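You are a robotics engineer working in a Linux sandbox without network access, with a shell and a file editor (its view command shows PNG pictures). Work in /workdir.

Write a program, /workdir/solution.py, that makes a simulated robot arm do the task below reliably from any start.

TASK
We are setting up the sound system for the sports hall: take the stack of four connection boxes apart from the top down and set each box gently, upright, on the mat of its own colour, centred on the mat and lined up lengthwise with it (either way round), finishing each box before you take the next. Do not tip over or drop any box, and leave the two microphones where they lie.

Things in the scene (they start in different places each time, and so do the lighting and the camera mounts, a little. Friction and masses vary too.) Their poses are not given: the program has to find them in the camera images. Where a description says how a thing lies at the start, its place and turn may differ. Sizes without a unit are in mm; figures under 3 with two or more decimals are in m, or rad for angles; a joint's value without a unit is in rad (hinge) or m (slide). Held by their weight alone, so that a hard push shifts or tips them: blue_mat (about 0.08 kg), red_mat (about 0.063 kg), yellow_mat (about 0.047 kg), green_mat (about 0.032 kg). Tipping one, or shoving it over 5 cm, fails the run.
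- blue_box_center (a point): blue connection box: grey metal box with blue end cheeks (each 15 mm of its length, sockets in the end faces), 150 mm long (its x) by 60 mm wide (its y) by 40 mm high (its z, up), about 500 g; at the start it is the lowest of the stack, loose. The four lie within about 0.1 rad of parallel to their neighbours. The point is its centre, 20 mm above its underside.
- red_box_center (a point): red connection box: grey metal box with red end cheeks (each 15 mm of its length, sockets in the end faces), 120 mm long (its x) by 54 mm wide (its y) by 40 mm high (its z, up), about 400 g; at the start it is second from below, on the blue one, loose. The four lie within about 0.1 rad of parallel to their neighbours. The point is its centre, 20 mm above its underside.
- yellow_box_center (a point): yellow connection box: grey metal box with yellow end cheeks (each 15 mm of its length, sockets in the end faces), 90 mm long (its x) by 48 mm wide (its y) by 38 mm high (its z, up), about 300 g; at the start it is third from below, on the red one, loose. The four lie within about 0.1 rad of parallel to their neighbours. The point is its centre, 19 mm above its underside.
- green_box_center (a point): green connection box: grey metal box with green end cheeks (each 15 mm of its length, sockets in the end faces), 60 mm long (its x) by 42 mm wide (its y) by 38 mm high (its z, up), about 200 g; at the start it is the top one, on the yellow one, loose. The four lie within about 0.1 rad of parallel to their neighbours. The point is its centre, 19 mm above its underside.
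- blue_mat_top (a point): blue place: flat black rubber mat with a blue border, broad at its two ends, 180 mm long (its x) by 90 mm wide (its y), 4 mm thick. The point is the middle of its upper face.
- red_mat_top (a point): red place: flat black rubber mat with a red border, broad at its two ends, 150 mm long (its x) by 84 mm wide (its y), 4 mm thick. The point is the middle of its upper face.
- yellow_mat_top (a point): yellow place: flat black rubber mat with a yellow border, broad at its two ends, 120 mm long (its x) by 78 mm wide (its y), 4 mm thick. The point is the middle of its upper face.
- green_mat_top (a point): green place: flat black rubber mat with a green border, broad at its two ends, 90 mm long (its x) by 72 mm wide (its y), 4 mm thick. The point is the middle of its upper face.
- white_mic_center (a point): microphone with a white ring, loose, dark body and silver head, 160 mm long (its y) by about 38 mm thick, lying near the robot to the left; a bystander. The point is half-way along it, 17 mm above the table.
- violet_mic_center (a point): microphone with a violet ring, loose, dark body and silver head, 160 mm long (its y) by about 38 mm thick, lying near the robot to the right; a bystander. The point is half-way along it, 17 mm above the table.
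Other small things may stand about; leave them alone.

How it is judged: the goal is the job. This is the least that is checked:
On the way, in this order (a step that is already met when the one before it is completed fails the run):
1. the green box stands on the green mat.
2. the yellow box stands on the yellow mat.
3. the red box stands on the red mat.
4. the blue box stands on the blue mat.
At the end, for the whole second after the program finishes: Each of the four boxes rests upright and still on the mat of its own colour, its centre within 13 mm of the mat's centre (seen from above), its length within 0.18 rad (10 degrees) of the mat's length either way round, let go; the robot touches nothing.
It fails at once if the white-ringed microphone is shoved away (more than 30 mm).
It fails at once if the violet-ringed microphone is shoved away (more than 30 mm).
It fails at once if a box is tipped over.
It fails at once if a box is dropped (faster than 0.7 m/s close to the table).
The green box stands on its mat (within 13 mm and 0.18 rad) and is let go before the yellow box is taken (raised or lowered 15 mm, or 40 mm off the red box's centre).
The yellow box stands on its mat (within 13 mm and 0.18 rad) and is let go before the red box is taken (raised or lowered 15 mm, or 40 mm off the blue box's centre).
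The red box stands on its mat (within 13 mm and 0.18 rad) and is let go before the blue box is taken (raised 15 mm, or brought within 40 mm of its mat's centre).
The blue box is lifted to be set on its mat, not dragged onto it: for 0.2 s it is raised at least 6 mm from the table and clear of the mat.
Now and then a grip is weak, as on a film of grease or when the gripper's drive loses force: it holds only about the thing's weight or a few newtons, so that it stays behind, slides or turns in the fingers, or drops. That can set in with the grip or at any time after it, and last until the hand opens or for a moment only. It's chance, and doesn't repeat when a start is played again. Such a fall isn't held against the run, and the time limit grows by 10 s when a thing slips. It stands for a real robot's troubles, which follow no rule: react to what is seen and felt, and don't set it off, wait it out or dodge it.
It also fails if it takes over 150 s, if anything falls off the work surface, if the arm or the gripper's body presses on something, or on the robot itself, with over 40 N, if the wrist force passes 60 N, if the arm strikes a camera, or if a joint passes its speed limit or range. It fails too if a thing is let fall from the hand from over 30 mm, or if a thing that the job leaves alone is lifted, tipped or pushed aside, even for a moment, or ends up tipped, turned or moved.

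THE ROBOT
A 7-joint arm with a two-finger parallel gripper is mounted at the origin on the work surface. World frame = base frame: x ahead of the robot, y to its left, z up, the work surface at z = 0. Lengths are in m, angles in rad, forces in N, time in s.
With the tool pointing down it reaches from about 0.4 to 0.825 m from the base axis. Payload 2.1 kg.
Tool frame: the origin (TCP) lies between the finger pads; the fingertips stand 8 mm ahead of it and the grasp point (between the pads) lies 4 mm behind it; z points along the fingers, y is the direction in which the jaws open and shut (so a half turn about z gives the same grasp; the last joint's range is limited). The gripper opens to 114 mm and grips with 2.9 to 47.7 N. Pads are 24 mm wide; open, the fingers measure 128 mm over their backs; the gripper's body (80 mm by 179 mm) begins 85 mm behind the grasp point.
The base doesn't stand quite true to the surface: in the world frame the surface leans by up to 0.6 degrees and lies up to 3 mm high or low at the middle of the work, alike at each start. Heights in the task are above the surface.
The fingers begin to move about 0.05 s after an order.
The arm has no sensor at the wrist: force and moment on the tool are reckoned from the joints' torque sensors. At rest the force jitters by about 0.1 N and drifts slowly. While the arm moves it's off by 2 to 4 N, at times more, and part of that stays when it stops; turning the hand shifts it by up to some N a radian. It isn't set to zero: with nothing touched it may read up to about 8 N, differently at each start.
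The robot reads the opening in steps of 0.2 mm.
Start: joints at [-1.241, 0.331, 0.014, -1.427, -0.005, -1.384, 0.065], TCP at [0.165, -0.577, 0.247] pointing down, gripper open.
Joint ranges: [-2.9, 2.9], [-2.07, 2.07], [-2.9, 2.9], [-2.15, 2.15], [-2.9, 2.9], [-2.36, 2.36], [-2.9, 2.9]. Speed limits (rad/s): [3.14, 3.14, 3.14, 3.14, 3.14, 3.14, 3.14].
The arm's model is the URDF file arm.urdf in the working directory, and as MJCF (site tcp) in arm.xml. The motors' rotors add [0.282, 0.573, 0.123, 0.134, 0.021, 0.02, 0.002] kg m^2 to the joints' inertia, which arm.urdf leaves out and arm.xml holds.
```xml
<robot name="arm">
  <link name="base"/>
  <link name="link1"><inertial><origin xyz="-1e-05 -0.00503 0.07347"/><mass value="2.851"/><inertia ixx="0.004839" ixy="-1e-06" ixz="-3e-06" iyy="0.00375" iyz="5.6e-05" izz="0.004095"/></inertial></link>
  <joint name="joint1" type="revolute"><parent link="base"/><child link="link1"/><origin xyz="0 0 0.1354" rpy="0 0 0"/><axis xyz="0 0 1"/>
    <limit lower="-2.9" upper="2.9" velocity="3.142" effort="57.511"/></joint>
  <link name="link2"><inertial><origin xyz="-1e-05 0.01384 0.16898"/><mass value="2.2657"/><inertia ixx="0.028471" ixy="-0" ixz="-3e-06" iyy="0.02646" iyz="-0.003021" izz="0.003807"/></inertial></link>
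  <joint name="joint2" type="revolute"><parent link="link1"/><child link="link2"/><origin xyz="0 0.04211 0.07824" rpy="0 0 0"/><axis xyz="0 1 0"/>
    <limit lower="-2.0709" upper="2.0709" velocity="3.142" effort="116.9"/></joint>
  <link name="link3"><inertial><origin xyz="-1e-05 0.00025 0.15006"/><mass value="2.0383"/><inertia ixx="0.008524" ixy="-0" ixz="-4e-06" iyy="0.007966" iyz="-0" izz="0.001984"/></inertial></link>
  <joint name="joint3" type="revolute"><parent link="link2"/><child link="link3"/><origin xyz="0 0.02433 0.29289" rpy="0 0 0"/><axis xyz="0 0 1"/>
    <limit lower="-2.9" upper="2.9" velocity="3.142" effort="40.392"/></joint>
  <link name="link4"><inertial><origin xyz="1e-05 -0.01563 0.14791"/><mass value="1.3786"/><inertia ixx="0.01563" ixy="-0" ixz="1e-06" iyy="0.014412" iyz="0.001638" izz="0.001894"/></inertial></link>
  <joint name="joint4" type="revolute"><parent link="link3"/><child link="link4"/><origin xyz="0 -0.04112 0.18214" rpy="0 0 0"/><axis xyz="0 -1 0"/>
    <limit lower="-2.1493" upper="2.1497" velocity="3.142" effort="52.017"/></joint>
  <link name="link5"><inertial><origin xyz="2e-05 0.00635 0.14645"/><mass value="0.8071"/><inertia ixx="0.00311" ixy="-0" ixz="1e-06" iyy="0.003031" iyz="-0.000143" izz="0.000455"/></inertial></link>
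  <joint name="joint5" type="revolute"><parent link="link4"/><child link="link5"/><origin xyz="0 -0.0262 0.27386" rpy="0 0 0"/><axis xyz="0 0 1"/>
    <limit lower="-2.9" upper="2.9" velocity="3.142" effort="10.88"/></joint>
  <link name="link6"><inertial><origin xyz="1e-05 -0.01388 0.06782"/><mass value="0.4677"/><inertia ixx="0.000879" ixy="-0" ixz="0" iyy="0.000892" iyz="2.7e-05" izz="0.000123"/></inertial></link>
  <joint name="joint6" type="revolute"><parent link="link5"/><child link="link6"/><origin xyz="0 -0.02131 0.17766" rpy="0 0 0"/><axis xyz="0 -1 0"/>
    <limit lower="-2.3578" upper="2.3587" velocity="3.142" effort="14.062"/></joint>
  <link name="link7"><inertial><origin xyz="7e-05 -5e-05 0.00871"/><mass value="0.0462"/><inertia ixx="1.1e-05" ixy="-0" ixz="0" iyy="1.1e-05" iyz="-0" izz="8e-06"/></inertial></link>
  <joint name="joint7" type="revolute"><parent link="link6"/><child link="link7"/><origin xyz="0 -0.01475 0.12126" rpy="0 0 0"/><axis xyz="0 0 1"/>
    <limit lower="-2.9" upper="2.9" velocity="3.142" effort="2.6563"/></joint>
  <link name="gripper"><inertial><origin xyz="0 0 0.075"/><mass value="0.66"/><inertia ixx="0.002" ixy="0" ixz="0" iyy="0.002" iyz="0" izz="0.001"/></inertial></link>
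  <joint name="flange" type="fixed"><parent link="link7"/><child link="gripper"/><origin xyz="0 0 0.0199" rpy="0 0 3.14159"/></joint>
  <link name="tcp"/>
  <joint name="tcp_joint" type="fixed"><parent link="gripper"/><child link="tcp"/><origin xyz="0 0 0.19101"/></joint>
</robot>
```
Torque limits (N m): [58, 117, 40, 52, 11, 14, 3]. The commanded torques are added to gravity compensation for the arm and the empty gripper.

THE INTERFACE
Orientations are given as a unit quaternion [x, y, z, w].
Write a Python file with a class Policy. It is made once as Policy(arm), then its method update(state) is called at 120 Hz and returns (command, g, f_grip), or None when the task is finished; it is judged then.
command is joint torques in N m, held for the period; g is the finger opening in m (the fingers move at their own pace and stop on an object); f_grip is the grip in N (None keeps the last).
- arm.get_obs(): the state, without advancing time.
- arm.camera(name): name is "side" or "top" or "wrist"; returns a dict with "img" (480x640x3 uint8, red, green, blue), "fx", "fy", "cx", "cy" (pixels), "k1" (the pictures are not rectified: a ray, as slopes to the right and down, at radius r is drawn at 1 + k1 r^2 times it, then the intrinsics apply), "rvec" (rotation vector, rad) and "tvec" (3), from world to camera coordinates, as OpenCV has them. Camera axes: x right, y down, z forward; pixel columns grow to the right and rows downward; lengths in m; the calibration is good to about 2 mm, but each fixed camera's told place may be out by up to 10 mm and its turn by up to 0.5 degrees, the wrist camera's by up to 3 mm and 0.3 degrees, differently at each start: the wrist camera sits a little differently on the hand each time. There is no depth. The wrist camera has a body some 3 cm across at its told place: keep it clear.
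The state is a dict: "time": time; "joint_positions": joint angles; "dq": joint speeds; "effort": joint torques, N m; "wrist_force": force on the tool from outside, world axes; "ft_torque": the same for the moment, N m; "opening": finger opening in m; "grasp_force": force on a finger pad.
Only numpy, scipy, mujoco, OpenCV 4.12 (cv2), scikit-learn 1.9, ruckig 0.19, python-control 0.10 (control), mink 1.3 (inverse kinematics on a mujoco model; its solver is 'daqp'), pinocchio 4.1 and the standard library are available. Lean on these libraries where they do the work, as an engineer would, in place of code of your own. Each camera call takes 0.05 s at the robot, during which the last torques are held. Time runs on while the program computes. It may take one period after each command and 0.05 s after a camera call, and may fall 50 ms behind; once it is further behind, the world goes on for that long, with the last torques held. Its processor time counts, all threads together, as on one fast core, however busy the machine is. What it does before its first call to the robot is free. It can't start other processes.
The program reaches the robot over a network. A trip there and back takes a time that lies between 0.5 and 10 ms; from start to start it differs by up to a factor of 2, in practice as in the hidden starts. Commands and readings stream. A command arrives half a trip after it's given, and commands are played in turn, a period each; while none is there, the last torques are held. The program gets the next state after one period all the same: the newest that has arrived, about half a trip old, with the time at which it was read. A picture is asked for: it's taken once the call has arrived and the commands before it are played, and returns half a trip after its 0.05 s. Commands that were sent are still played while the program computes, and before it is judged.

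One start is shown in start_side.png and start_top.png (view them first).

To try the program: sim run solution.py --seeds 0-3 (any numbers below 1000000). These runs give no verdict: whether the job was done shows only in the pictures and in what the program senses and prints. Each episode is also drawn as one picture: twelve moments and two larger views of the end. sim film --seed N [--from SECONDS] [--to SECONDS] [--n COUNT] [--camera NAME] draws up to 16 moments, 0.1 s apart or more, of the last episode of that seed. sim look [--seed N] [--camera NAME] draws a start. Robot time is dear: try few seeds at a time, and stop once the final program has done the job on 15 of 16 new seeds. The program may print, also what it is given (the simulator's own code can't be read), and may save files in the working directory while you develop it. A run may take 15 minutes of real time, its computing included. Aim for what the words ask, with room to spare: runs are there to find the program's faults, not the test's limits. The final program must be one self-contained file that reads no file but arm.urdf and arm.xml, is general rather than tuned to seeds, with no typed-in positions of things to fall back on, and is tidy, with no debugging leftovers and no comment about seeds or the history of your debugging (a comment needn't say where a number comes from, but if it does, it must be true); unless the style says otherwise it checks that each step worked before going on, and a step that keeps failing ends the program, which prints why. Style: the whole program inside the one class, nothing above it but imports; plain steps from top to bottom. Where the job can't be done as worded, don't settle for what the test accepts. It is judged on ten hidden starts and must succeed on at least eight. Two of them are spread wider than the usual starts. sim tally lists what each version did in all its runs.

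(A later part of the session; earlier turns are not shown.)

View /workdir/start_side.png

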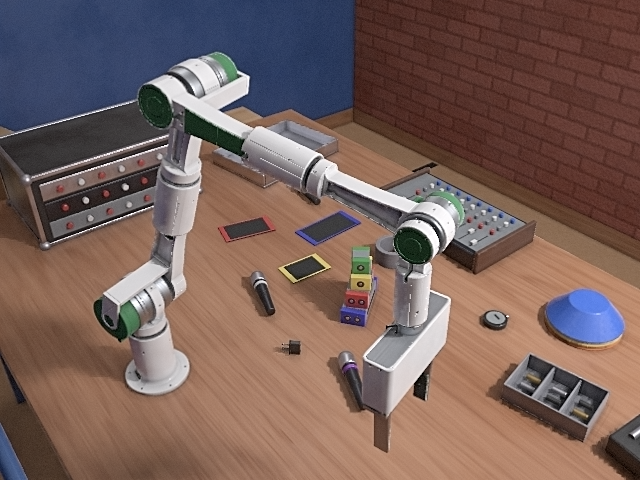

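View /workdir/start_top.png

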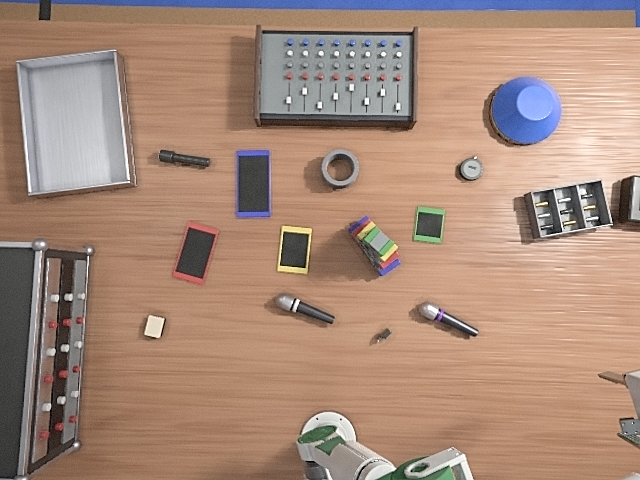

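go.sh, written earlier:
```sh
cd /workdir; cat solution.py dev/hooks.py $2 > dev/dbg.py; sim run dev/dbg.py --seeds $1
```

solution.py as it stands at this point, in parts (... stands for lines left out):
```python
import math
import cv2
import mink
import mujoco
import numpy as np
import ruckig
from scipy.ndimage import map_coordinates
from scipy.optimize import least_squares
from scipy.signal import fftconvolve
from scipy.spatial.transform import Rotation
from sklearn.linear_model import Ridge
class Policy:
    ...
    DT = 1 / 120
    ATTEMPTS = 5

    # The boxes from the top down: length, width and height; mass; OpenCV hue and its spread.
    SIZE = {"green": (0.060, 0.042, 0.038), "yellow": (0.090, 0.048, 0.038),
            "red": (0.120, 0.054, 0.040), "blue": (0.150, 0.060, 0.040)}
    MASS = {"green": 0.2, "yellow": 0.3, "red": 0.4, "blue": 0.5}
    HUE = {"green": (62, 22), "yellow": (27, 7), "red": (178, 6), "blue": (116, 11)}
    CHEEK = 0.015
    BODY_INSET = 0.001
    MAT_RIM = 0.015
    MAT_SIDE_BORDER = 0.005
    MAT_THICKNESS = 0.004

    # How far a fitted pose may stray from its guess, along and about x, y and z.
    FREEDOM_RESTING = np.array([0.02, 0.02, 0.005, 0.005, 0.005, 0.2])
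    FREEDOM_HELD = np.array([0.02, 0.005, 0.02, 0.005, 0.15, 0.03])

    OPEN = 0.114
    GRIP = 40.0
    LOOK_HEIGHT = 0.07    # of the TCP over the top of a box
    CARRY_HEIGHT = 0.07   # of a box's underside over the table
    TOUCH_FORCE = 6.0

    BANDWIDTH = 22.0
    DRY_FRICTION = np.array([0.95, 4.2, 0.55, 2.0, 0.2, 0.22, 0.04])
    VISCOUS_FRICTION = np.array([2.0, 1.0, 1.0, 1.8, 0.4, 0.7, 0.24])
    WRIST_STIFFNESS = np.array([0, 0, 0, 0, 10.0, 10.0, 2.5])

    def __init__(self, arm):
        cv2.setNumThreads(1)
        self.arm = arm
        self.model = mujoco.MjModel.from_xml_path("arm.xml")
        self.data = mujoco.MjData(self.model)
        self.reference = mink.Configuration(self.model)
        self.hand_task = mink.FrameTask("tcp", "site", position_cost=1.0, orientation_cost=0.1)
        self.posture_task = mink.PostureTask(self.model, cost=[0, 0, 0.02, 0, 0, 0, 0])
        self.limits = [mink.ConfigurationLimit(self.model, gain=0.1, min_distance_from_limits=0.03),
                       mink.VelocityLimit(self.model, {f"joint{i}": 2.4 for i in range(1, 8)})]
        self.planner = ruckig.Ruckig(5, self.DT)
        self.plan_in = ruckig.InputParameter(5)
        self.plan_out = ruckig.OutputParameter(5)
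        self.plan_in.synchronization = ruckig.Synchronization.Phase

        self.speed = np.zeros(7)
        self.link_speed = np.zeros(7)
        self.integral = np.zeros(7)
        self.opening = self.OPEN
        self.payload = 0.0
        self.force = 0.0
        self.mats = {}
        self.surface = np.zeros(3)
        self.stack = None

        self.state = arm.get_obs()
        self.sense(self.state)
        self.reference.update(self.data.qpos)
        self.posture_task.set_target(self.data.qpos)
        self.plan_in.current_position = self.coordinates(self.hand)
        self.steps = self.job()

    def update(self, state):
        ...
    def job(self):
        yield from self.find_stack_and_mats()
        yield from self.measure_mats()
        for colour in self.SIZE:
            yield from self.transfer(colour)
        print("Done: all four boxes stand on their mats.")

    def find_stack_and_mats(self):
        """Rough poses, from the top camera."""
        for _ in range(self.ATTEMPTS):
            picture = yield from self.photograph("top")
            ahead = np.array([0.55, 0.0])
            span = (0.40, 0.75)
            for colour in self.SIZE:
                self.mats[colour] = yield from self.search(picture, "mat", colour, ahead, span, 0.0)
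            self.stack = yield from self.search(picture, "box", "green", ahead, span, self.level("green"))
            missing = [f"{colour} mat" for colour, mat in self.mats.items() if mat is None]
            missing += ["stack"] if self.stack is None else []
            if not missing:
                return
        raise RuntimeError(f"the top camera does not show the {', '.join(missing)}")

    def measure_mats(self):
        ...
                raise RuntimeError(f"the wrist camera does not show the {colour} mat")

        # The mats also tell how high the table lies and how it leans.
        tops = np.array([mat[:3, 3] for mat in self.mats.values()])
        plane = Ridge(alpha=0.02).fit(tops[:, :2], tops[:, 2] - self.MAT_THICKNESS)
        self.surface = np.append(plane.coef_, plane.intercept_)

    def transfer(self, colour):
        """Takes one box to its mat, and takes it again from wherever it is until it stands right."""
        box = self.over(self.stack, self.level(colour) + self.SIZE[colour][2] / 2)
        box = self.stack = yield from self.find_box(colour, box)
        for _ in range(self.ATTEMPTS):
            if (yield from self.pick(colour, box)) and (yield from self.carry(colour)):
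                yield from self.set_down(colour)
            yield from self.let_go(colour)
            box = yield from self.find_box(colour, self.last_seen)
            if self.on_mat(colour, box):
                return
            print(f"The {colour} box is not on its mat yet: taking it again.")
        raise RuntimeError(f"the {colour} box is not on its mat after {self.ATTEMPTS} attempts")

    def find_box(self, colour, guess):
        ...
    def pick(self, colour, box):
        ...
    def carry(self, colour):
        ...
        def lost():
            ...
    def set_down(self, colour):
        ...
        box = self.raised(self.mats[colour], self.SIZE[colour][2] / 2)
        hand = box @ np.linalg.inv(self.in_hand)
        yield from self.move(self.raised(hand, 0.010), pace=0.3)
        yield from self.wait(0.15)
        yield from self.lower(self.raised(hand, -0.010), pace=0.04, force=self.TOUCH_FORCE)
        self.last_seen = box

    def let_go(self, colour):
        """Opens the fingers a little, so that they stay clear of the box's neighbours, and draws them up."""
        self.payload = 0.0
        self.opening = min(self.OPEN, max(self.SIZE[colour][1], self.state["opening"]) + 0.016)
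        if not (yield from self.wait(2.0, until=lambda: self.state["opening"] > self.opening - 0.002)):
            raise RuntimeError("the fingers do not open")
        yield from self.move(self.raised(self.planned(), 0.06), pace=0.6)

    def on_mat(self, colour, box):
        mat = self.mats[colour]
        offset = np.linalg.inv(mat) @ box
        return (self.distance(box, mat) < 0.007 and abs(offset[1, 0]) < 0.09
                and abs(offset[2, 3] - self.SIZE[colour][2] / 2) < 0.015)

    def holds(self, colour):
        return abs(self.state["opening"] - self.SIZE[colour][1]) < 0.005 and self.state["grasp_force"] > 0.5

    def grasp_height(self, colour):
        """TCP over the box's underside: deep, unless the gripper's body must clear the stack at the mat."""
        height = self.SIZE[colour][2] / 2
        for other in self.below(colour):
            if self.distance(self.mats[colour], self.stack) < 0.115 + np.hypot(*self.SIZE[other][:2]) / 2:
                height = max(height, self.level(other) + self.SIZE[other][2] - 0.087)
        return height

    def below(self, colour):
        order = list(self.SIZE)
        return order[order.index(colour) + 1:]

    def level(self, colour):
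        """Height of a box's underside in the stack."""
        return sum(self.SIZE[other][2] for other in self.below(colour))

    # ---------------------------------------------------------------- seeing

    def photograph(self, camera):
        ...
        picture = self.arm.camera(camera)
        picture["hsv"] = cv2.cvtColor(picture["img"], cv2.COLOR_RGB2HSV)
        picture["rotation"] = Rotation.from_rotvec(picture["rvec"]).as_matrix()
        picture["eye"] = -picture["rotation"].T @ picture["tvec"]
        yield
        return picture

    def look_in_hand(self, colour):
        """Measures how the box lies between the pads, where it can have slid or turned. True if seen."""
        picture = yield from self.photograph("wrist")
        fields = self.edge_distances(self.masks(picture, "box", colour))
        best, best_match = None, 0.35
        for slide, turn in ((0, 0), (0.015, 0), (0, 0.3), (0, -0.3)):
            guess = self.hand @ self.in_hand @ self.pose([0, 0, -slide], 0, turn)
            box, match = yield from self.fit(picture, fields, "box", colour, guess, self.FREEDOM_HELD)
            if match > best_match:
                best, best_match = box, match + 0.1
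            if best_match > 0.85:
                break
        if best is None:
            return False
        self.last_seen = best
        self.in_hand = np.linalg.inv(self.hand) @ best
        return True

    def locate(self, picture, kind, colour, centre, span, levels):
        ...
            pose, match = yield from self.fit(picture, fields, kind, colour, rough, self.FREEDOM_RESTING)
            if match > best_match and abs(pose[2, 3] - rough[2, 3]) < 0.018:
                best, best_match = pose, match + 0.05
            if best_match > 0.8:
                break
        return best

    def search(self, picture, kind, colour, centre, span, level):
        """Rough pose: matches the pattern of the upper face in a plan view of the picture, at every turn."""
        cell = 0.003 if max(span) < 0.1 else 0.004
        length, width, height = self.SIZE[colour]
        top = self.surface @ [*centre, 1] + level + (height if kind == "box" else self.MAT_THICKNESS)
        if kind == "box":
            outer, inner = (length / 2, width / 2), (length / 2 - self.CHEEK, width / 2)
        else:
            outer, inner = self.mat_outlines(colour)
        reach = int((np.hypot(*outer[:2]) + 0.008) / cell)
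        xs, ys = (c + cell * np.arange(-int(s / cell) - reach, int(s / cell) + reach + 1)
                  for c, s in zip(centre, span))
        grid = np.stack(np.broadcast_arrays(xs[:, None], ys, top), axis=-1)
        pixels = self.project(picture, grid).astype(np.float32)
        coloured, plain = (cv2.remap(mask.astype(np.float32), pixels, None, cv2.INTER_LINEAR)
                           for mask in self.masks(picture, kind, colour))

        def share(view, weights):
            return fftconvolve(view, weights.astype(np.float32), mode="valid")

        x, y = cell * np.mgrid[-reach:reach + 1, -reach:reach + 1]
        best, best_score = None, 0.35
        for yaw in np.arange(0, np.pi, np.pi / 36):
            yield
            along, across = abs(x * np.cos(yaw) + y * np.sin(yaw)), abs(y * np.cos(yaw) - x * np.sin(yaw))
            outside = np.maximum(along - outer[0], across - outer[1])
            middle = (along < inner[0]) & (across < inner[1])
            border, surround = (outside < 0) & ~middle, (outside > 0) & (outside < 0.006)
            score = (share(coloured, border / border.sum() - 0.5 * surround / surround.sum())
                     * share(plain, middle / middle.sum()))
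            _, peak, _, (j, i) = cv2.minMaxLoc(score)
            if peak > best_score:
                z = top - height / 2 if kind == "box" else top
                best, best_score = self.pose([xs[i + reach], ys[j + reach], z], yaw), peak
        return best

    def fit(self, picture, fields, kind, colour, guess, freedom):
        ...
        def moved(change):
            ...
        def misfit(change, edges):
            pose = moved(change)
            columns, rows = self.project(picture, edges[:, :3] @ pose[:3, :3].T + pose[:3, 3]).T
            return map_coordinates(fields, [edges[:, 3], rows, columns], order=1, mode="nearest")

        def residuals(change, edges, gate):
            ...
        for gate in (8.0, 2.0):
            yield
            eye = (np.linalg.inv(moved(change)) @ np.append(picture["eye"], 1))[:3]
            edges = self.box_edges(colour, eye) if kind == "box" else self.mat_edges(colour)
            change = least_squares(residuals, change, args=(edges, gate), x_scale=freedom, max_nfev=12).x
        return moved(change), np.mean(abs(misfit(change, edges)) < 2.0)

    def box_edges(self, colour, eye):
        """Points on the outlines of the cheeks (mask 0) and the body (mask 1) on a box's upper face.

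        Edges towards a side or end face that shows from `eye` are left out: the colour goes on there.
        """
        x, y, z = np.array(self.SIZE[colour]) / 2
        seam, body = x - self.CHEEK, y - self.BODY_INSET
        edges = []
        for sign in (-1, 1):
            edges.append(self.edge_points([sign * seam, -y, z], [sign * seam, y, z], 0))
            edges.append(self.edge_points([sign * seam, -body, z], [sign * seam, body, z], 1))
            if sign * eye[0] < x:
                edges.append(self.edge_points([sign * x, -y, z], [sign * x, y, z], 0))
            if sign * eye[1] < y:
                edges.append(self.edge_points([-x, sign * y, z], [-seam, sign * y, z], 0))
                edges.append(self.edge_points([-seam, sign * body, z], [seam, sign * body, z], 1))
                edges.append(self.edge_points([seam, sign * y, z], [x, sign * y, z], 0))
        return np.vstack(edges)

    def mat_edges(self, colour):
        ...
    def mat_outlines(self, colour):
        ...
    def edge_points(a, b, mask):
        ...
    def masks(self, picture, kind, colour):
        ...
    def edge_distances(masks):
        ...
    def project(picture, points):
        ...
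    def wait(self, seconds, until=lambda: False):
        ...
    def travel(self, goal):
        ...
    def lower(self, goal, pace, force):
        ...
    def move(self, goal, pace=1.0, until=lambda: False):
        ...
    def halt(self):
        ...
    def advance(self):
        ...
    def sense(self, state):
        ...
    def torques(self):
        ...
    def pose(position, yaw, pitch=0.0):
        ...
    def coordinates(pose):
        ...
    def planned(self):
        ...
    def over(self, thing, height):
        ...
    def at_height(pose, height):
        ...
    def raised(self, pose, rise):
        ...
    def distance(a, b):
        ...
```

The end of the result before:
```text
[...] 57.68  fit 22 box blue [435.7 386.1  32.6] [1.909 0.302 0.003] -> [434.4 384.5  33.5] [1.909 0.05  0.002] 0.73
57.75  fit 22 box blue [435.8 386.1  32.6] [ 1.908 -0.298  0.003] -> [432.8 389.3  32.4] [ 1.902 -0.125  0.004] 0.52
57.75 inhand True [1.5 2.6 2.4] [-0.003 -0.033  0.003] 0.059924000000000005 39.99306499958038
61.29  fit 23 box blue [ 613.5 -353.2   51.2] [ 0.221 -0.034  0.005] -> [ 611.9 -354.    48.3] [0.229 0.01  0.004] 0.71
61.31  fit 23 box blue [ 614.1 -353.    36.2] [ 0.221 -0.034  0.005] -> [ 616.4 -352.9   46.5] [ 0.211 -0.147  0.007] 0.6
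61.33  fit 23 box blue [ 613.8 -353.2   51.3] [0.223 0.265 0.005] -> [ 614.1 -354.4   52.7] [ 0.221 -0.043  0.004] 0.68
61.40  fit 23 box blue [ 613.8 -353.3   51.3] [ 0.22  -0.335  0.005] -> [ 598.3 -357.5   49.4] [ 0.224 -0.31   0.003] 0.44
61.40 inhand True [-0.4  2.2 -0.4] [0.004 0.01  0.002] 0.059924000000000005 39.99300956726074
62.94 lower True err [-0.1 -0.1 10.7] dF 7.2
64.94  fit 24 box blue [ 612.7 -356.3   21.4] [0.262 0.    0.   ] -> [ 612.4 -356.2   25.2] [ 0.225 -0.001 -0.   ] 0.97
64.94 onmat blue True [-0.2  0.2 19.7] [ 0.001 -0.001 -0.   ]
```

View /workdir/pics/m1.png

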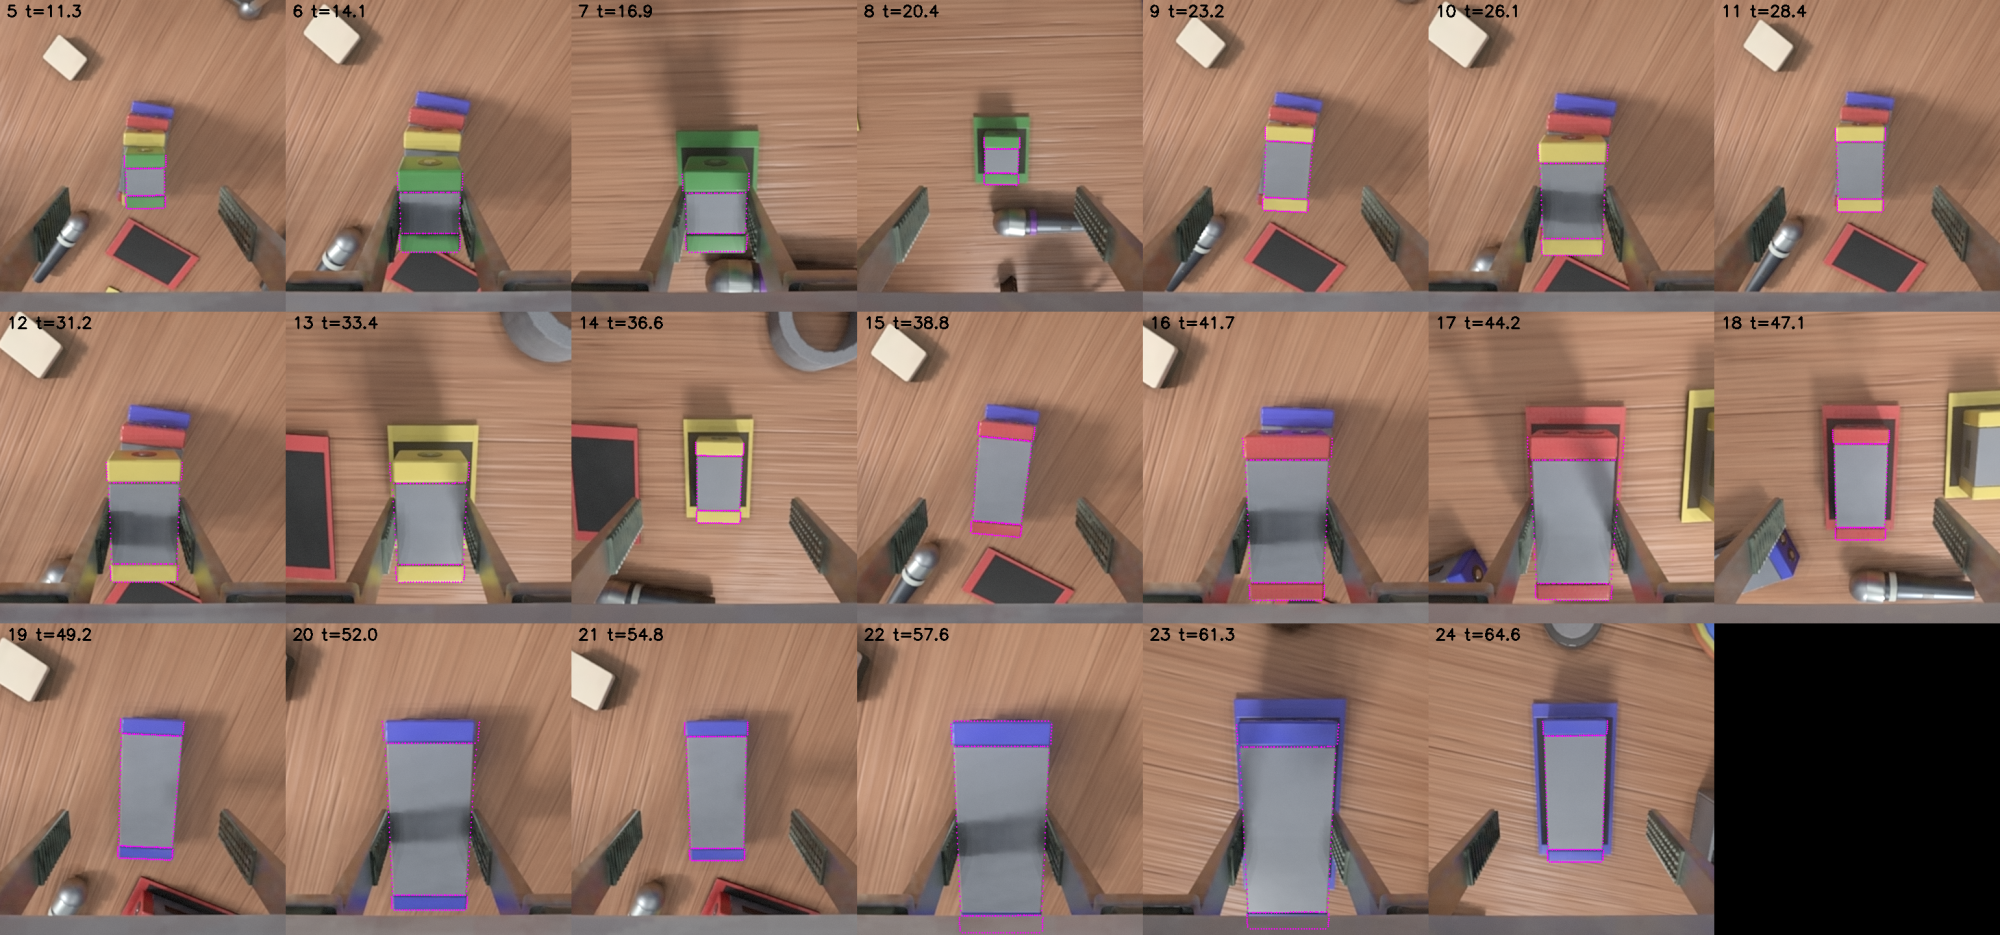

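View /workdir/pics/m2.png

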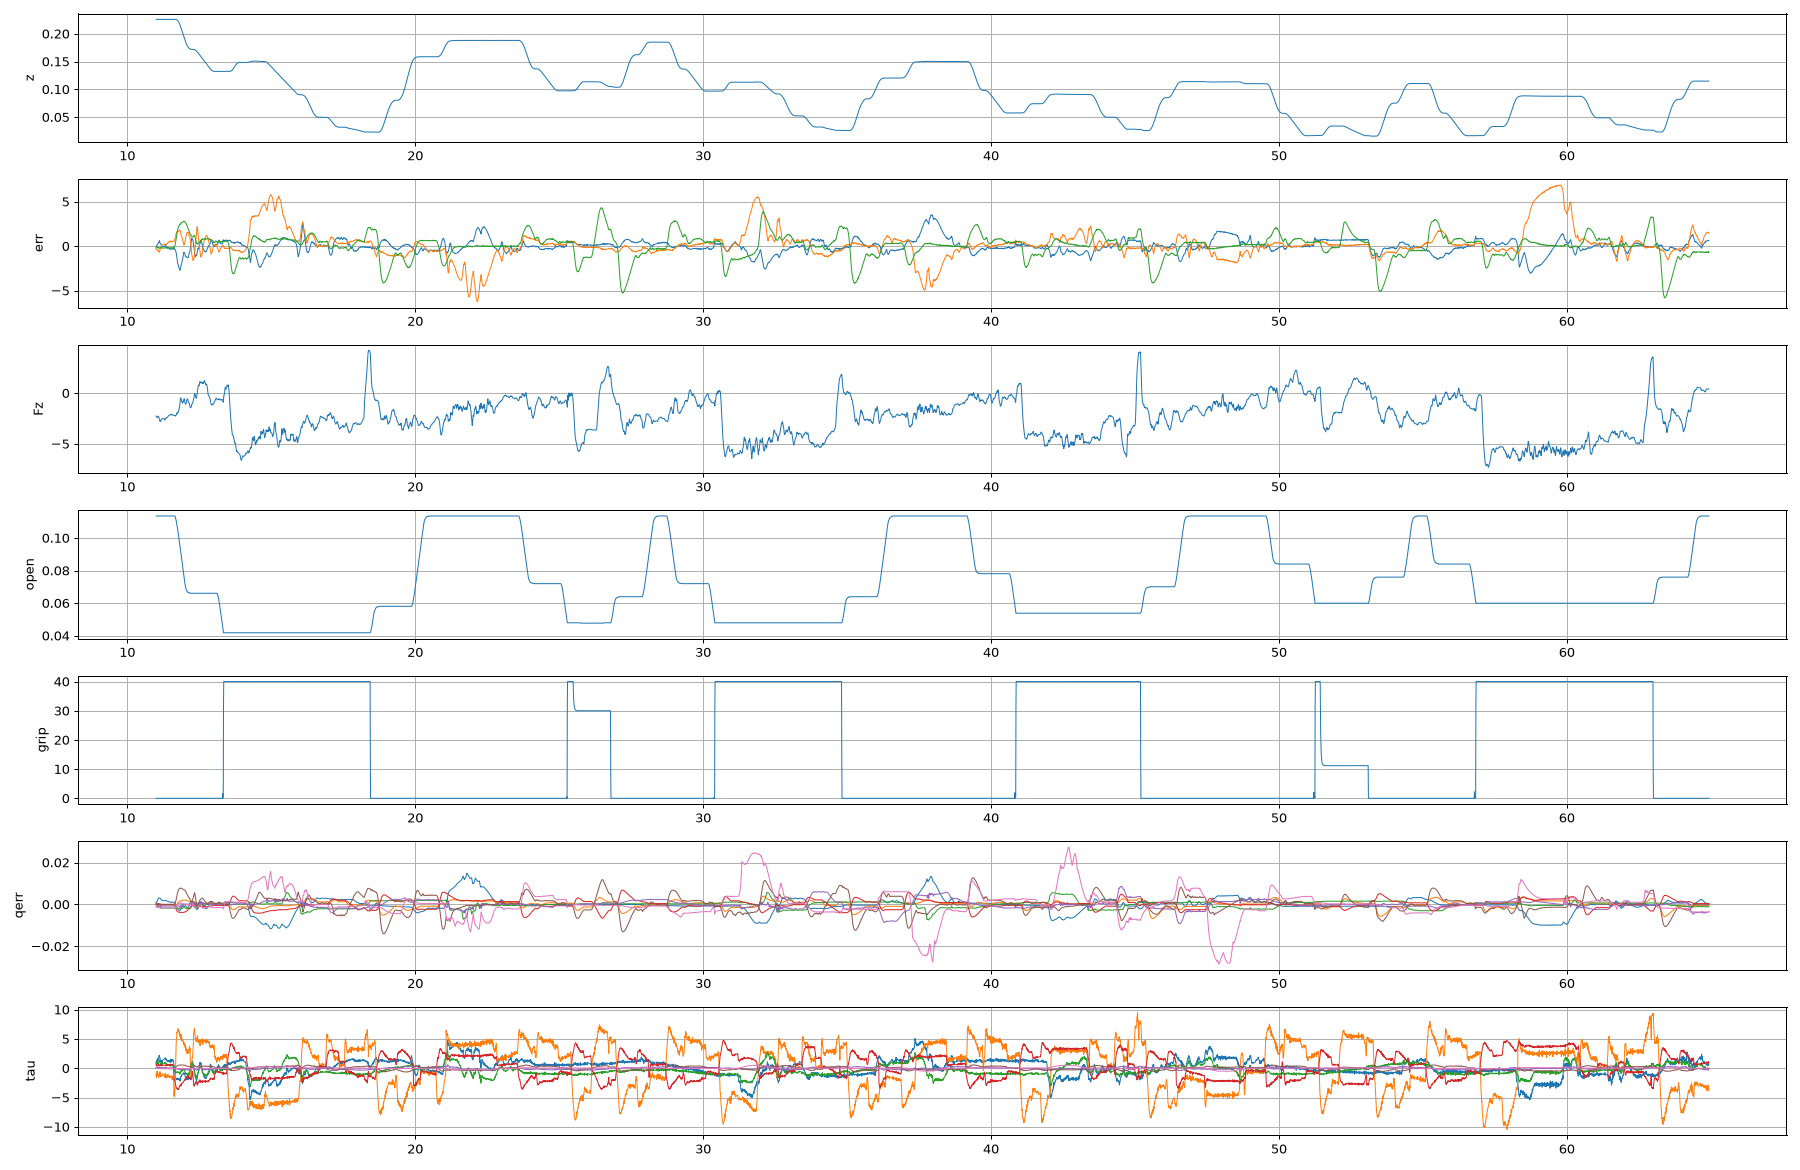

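```bash
cd /workdir; cat dev/edh.py - > dev/ed5.py <<'E'
R('''    FREEDOM_HELD = np.array([0.02, 0.005, 0.02, 0.005, 0.15, 0.03])
''','''    FREEDOM_LEANING = np.array([0.02, 0.02, 0.02, 0.15, 0.15, 0.2])
    FREEDOM_GRIPPED = np.array([0.005, 0.01, 0.002, 0.002, 0.002, 0.03])
    FREEDOM_SLIPPED = np.array([0.02, 0.002, 0.02, 0.002, 0.15, 0.01])
''')
R('''        self.stack = None

''','''        self.stack = None
        self.last_seen = None
        self.in_hand = None
        self.in_hand_fields = None
        self.box_fell = False

''')
R('''        for colour in self.SIZE:
            yield from self.transfer(colour)
''','''        for colour, (_, _, height) in self.SIZE.items():
            guess = self.at_height(self.stack, self.level(colour) + height / 2)
            self.stack = yield from self.find_box(colour, guess)
            yield from self.bring_to_mat(colour, self.stack)
        if self.box_fell:
            yield from self.check_all_boxes()
''')
B("    def transfer","    def let_go",'''    def bring_to_mat(self, colour, box):
        """Takes a box to its mat, and takes it again from wherever it is until it stands right."""
        for _ in range(self.ATTEMPTS):
            if (yield from self.pick(colour, box)) and (yield from self.carry(colour)):
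                yield from self.set_down(colour)
            yield from self.let_go(colour)
            box = yield from self.find_box(colour, self.last_seen)
            if self.on_mat(colour, box):
                return
            print(f"The {colour} box does not stand on its mat yet.")
        raise RuntimeError(f"the {colour} box is not on its mat after {self.ATTEMPTS} attempts")

    def check_all_boxes(self):
        """A falling box can have knocked one that was already in place."""
        for colour, (_, _, height) in self.SIZE.items():
            box = yield from self.find_box(colour, self.raised(self.mats[colour], height / 2))
            if not self.on_mat(colour, box):
                yield from self.bring_to_mat(colour, box)

    def find_box(self, colour, guess):
        """Brings the hand over a box and returns its pose. Looks from higher up if it is not at the guess."""
        half_height = self.SIZE[colour][2] / 2
        span, extra = 0.05, 0.0
        for _ in range(self.ATTEMPTS):
            height = max(guess[2, 3] + half_height + self.LOOK_HEIGHT, self.level(colour) + 0.04)
            yield from self.travel(self.over(guess, min(height + extra, 0.32)))
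            picture = yield from self.photograph("wrist")
            levels = sorted(map(self.level, self.SIZE), key=lambda z: abs(z + half_height - guess[2, 3]))
            box = yield from self.locate(picture, "box", colour, guess[:2, 3], span, levels)
            if box is None:
                span, extra = 0.25, extra + 0.08
            elif self.lined_up(box, guess, 0.03, 0.3) and not extra:
                return box
            else:
                guess, span, extra = box, 0.05, 0.0
        raise RuntimeError(f"the wrist camera does not show the {colour} box standing upright")

    def pick(self, colour, box):
        """Grips a box across its middle and lifts it clear. True if it came along without slipping."""
        _, width, height = self.SIZE[colour]
        self.last_seen = box
        self.opening = width + 0.024
        yield from self.move(self.over(box, box[2, 3] + height / 2 + 0.02))
        yield from self.wait(1.0, until=lambda: abs(self.state["opening"] - self.opening) < 0.004)
        grasp = self.over(box, box[2, 3] - height / 2 + self.grasp_height(colour, box))
        if (yield from self.lower(grasp, pace=0.2, force=self.BUMP_FORCE)):
            print(f"The fingers met something on the way down to the {colour} box.")
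            return False

        self.opening = 0.0
        yield from self.wait(1.5, until=lambda: self.holds(colour))
        picture = yield from self.photograph("wrist")
        if abs(self.state["opening"] - height) < 0.001:
            yield from self.let_go(colour)
            raise RuntimeError(f"the {colour} box lies on its side")
        if not self.holds(colour):
            print(f"The fingers have no firm hold of the {colour} box.")
            return False
        yield from self.note_grip(picture, colour, box)

        self.payload = self.MASS[colour]
        yield from self.move(self.raised(grasp, self.LIFT), pace=0.5)
        if (yield from self.has_slipped(colour)) or not self.holds(colour):
            print(f"The grip on the {colour} box gave as it was lifted.")
            yield from self.lower(grasp, pace=0.06, force=self.TOUCH_FORCE)
            return False
        return True

    def carry(self, colour):
        """Carries the box, as low as is safe, to just over its mat. True if it is still in the hand."""
        mat = self.mats[colour]
        over_underside = self.SIZE[colour][2] / 2 - self.in_hand[2, 3]
        low = self.CARRY_HEIGHT + over_underside

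        def lost():
            if self.state["opening"] < self.SIZE[colour][1] - 0.003:
                return True
            self.last_seen = self.hand @ self.in_hand
            return False

        def past_stack():
            return (self.distance(self.hand, self.stack) > 0.14
                    and self.distance(self.hand, mat) < self.distance(self.stack, mat))

        if self.distance(self.hand, mat) > 0.03:
            high = max(low, self.hand[2, 3])
            if not past_stack():
                high = max(high, self.level(colour) + self.LIFT + over_underside)
            yield from self.move(self.at_height(self.planned(), high),
                                 until=lambda: lost() or self.hand[2, 3] > high - 0.008)
            yield from self.move(self.at_height(mat, high), pace=0.8, until=lambda: lost() or past_stack())
            if past_stack():
                yield from self.move(self.at_height(mat, low), pace=0.8, until=lost)
        yield from self.move(self.raised(mat, over_underside + 0.025), pace=0.5, until=lost)
        yield from self.halt()
        if lost():
            print(f"The {colour} box slipped out of the fingers.")
            self.box_fell = True
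        return not lost()

    def set_down(self, colour):
        """Lines the box up with its mat, as it now lies in the hand, and lowers it until it touches."""
        if (yield from self.has_slipped(colour)):
            print(f"The {colour} box has shifted in the fingers.")
        self.last_seen = self.raised(self.mats[colour], self.SIZE[colour][2] / 2)
        hand = self.last_seen @ np.linalg.inv(self.in_hand)
        if not (yield from self.lower(self.raised(hand, 0.010), pace=0.3, force=self.BUMP_FORCE)):
            yield from self.wait(0.15)
            yield from self.lower(self.raised(hand, -0.010), pace=0.04, force=self.TOUCH_FORCE)

''')
B("    def on_mat","    def below",'''    def on_mat(self, colour, box):
        """Within about half of what the job allows."""
        mat = self.mats[colour]
        return (self.lined_up(box, mat, 0.007, 0.09) and box[2, 2] > np.cos(0.15)
                and abs(box[2, 3] - mat[2, 3] - self.SIZE[colour][2] / 2) < 0.015)

    def holds(self, colour):
        return (abs(self.state["opening"] - self.SIZE[colour][1]) < 0.003
                and self.state["grasp_force"] > 0.8 * self.GRIP)

    def grasp_height(self, colour, box):
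        """TCP over the box's underside: half-way up, or higher if the gripper's body must clear the stack."""
        height = self.SIZE[colour][2] / 2
        places = ((self.mats[colour], self.MAT_THICKNESS), (box, max(0.0, box[2, 3] - height)))
        for other in self.below(colour):
            length, width, thickness = self.SIZE[other]
            for place, floor in places:
                if self.distance(place, self.stack) < self.BODY_RADIUS + np.hypot(length, width) / 2 + 0.015:
                    height = max(height, self.level(other) + thickness + 0.005 - floor - self.BODY_HEIGHT)
        return height

''')
R('''    TOUCH_FORCE = 6.0
''','''    LIFT = 0.018
    TOUCH_FORCE = 6.0
    BUMP_FORCE = 12.0
''')
R('''    GRIP = 40.0
''','''    GRIP = 40.0
    BODY_RADIUS = 0.098   # of the gripper's body, seen from above
    BODY_HEIGHT = 0.089   # of the gripper's body over the TCP
''')
s=s.replace("BODY_INSET","GREY_INSET")
B("    def look_in_hand","    def search",'''    def note_grip(self, picture, colour, box):
        """Measures how a box lies in the hand once the jaws have centred and squared it."""
        relative = np.linalg.inv(self.hand) @ box
        squared = self.pose(relative[:3, 3] * [1, 0, 1], 0.0, np.arcsin(relative[0, 2]))
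        self.in_hand_fields = self.edge_distances(self.masks(picture, "box", colour))
        box, _ = yield from self.fit(picture, self.in_hand_fields, "box", colour,
                                     picture["hand"] @ squared, self.FREEDOM_GRIPPED)
        self.in_hand = np.linalg.inv(picture["hand"]) @ box

    def has_slipped(self, colour):
        """True if the box has slid or turned between the pads; then measures anew how it lies there."""
        picture = yield from self.photograph("wrist")
        fields = self.edge_distances(self.masks(picture, "box", colour))
        box = picture["hand"] @ self.in_hand
        change = np.clip(fields, -4, 4) - np.clip(self.in_hand_fields, -4, 4)
        if all(np.median(abs(self.sample(picture, change, box, seam))) < 2.0 for seam in self.seams(colour)):
            return False

        self.in_hand_fields = fields
        best_match = 0.4
        for turn in (0.0, 0.25, -0.25, 0.5, -0.5):
            for slide in (0.003, 0.015):
                guess = box @ self.pose([0, 0, -slide], 0.0, turn)
                pose, match = yield from self.fit(picture, fields, "box", colour, guess, self.FREEDOM_SLIPPED)
                if match > best_match:
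                    self.in_hand, best_match = np.linalg.inv(picture["hand"]) @ pose, match + 0.05
        return True

    def locate(self, picture, kind, colour, centre, span, levels):
        """Pose of a mat or box near `centre`, at one of the `levels` (the likeliest first), or None."""
        fields = self.edge_distances(self.masks(picture, kind, colour))
        best, best_match = None, 0.55
        for level in levels:
            rough = yield from self.search(picture, kind, colour, centre, (span, span), level)
            if rough is None:
                continue
            pose, match = yield from self.fit(picture, fields, kind, colour, rough, self.FREEDOM_RESTING)
            if match > best_match and abs(pose[2, 3] - rough[2, 3]) < 0.018:
                best, best_match = pose, match + 0.05
            if best_match > 0.78:
                break
            if kind == "box" and self.box_fell:
                pose, match = yield from self.fit(picture, fields, kind, colour, pose, self.FREEDOM_LEANING)
                if match > best_match + 0.1:
                    best, best_match = pose, match - 0.1
        return best

''')
R('''            pose = moved(change)
            columns, rows = self.project(picture, edges[:, :3] @ pose[:3, :3].T + pose[:3, 3]).T
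            return map_coordinates(fields, [edges[:, 3], rows, columns], order=1, mode="nearest")
''','''            return self.sample(picture, fields, moved(change), edges)
''')
R('''    def box_edges''','''    def sample(self, picture, fields, pose, edges):
        """The values of the fields at the edge points of a thing."""
        columns, rows = self.project(picture, edges[:, :3] @ pose[:3, :3].T + pose[:3, 3]).T
        return map_coordinates(fields, [edges[:, 3], rows, columns], order=1, mode="nearest")

    def seams(self, colour):
        """Points on the two lines where the cheeks meet the grey body on a box's upper face."""
        x, y, z = np.array(self.SIZE[colour]) / 2 - [self.CHEEK, 0, 0]
        return [self.edge_points([sign * x, -y, z], [sign * x, y, z], 0) for sign in (-1, 1)]

    def box_edges''')
R('''        edges = []
        for sign in (-1, 1):
            edges.append(self.edge_points([sign * seam, -y, z], [sign * seam, y, z], 0))
''','''        edges = self.seams(colour)
        for sign in (-1, 1):
''')
s+='''
    def lined_up(self, a, b, offset, angle):
        """True if two poses, seen from above, agree in place and in direction, either way round."""
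        return self.distance(a, b) < offset and abs(a[:2, 0] @ b[:2, 1]) < np.sin(angle)
'''
open('solution.py','w').write(s)
s=open('dev/hooks.py').read()
B("    def look_in_hand","    def on_mat",'''    def has_slipped(s,c):
        r=yield from super().has_slipped(c); s.P('slipped',r,s.f(s.in_hand),s.state['opening'],s.state['grasp_force'],loud=r); return r
''')
open('dev/hooks.py','w').write(s)
E
python3 dev/ed5.py; sh dev/go.sh 7-12
```

```text
seed 7: stopped at 13.68 s: the program stopped with an error, or used up its computing time (13.68 s)
  peaks (forces smoothed over 0.04 s; joint_speed as a share of its limit): {'wrist_N': 2.13, 'joint_speed': 0.55}
  printed:
    Traceback (most recent call last):
      File "/workdir/dev/dbg.py", line 647, in update
        r=super().update(st)
      File "/workdir/dev/dbg.py", line 97, in update
        next(self.steps)
        ~~~~^^^^^^^^^^^^
      File "/workdir/dev/dbg.py", line 113, in job
        yield from self.bring_to_mat(colour, self.stack)
      File "/workdir/dev/dbg.py", line 156, in bring_to_mat
        if (yield from self.pick(colour, box)) and (yield from self.carry(colour)):
            ^^^^^^^^^^^^^^^^^^^^^^^^^^^^^^^^^
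      File "/workdir/dev/dbg.py", line 211, in pick
        yield from self.note_grip(picture, colour, box)
      File "/workdir/dev/dbg.py", line 318, in note_grip
        picture["hand"] @ squared, self.FREEDOM_GRIPPED)
        ~~~~~~~^^^^^^^^
    KeyError: 'hand'
seed 8: stopped at 14.52 s: the program stopped with an error, or used up its computing time (14.52 s)
  peaks (forces smoothed over 0.04 s; joint_speed as a share of its limit): {'wrist_N': 1.93, 'joint_speed': 0.32}
  printed:
    Traceback (most recent call last):
      File "/workdir/dev/dbg.py", line 647, in update
        r=super().update(st)
      File "/workdir/dev/dbg.py", line 97, in update
        next(self.steps)
        ~~~~^^^^^^^^^^^^
      File "/workdir/dev/dbg.py", line 113, in job
        yield from self.bring_to_mat(colour, self.stack)
      File "/workdir/dev/dbg.py", line 156, in bring_to_mat
        if (yield from self.pick(colour, box)) and (yield from self.carry(colour)):
            ^^^^^^^^^^^^^^^^^^^^^^^^^^^^^^^^^
      File "/workdir/dev/dbg.py", line 211, in pick
        yield from self.note_grip(picture, colour, box)
      File "/workdir/dev/dbg.py", line 318, in note_grip
        picture["hand"] @ squared, self.FREEDOM_GRIPPED)
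        ~~~~~~~^^^^^^^^
    KeyError: 'hand'
seed 9: stopped at 13.21 s: the program stopped with an error, or used up its computing time (13.21 s)
  peaks (forces smoothed over 0.04 s; joint_speed as a share of its limit): {'wrist_N': 2.05, 'joint_speed': 0.46}
  printed:
    Traceback (most recent call last):
      File "/workdir/dev/dbg.py", line 647, in update
        r=super().update(st)
      File "/workdir/dev/dbg.py", line 97, in update
        next(self.steps)
        ~~~~^^^^^^^^^^^^
      File "/workdir/dev/dbg.py", line 113, in job
        yield from self.bring_to_mat(colour, self.stack)
      File "/workdir/dev/dbg.py", line 156, in bring_to_mat
        if (yield from self.pick(colour, box)) and (yield from self.carry(colour)):
            ^^^^^^^^^^^^^^^^^^^^^^^^^^^^^^^^^
      File "/workdir/dev/dbg.py", line 211, in pick
        yield from self.note_grip(picture, colour, box)
      File "/workdir/dev/dbg.py", line 318, in note_grip
        picture["hand"] @ squared, self.FREEDOM_GRIPPED)
        ~~~~~~~^^^^^^^^
    KeyError: 'hand'
seed 10: stopped at 14.57 s: the program stopped with an error, or used up its computing time (14.57 s)
  peaks (forces smoothed over 0.04 s; joint_speed as a share of its limit): {'wrist_N': 2.07, 'joint_speed': 0.45}
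  printed:
    Traceback (most recent call last):
      File "/workdir/dev/dbg.py", line 647, in update
        r=super().update(st)
      File "/workdir/dev/dbg.py", line 97, in update
        next(self.steps)
        ~~~~^^^^^^^^^^^^
      File "/workdir/dev/dbg.py", line 113, in job
        yield from self.bring_to_mat(colour, self.stack)
      File "/workdir/dev/dbg.py", line 156, in bring_to_mat
        if (yield from self.pick(colour, box)) and (yield from self.carry(colour)):
            ^^^^^^^^^^^^^^^^^^^^^^^^^^^^^^^^^
      File "/workdir/dev/dbg.py", line 211, in pick
        yield from self.note_grip(picture, colour, box)
      File "/workdir/dev/dbg.py", line 318, in note_grip
        picture["hand"] @ squared, self.FREEDOM_GRIPPED)
        ~~~~~~~^^^^^^^^
    KeyError: 'hand'
seed 11: stopped at 15.31 s: the program stopped with an error, or used up its computing time (15.31 s)
  peaks (forces smoothed over 0.04 s; joint_speed as a share of its limit): {'wrist_N': 1.96, 'joint_speed': 0.34}
  printed:
    Traceback (most recent call last):
      File "/workdir/dev/dbg.py", line 647, in update
        r=super().update(st)
      File "/workdir/dev/dbg.py", line 97, in update
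        next(self.steps)
        ~~~~^^^^^^^^^^^^
      File "/workdir/dev/dbg.py", line 113, in job
        yield from self.bring_to_mat(colour, self.stack)
      File "/workdir/dev/dbg.py", line 156, in bring_to_mat
        if (yield from self.pick(colour, box)) and (yield from self.carry(colour)):
            ^^^^^^^^^^^^^^^^^^^^^^^^^^^^^^^^^
      File "/workdir/dev/dbg.py", line 211, in pick
        yield from self.note_grip(picture, colour, box)
      File "/workdir/dev/dbg.py", line 318, in note_grip
        picture["hand"] @ squared, self.FREEDOM_GRIPPED)
        ~~~~~~~^^^^^^^^
    KeyError: 'hand'
seed 12: stopped at 13.14 s: the program stopped with an error, or used up its computing time (13.14 s)
  peaks (forces smoothed over 0.04 s; joint_speed as a share of its limit): {'wrist_N': 2.03, 'joint_speed': 0.31}
  printed:
    Traceback (most recent call last):
      File "/workdir/dev/dbg.py", line 647, in update
        r=super().update(st)
      File "/workdir/dev/dbg.py", line 97, in update
        next(self.steps)
        ~~~~^^^^^^^^^^^^
      File "/workdir/dev/dbg.py", line 113, in job
        yield from self.bring_to_mat(colour, self.stack)
      File "/workdir/dev/dbg.py", line 156, in bring_to_mat
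        if (yield from self.pick(colour, box)) and (yield from self.carry(colour)):
            ^^^^^^^^^^^^^^^^^^^^^^^^^^^^^^^^^
      File "/workdir/dev/dbg.py", line 211, in pick
        yield from self.note_grip(picture, colour, box)
      File "/workdir/dev/dbg.py", line 318, in note_grip
        picture["hand"] @ squared, self.FREEDOM_GRIPPED)
        ~~~~~~~^^^^^^^^
    KeyError: 'hand'
seed 7 drawn, picture: /workdir/pics/film_20_7.png
seed 8 drawn, picture: /workdir/pics/film_20_8.png
seed 9 drawn, picture: /workdir/pics/film_20_9.png
seed 10 drawn, picture: /workdir/pics/film_20_10.png
seed 11 drawn, picture: /workdir/pics/film_20_11.png
seed 12 drawn, picture: /workdir/pics/film_20_12.png
6 run
```

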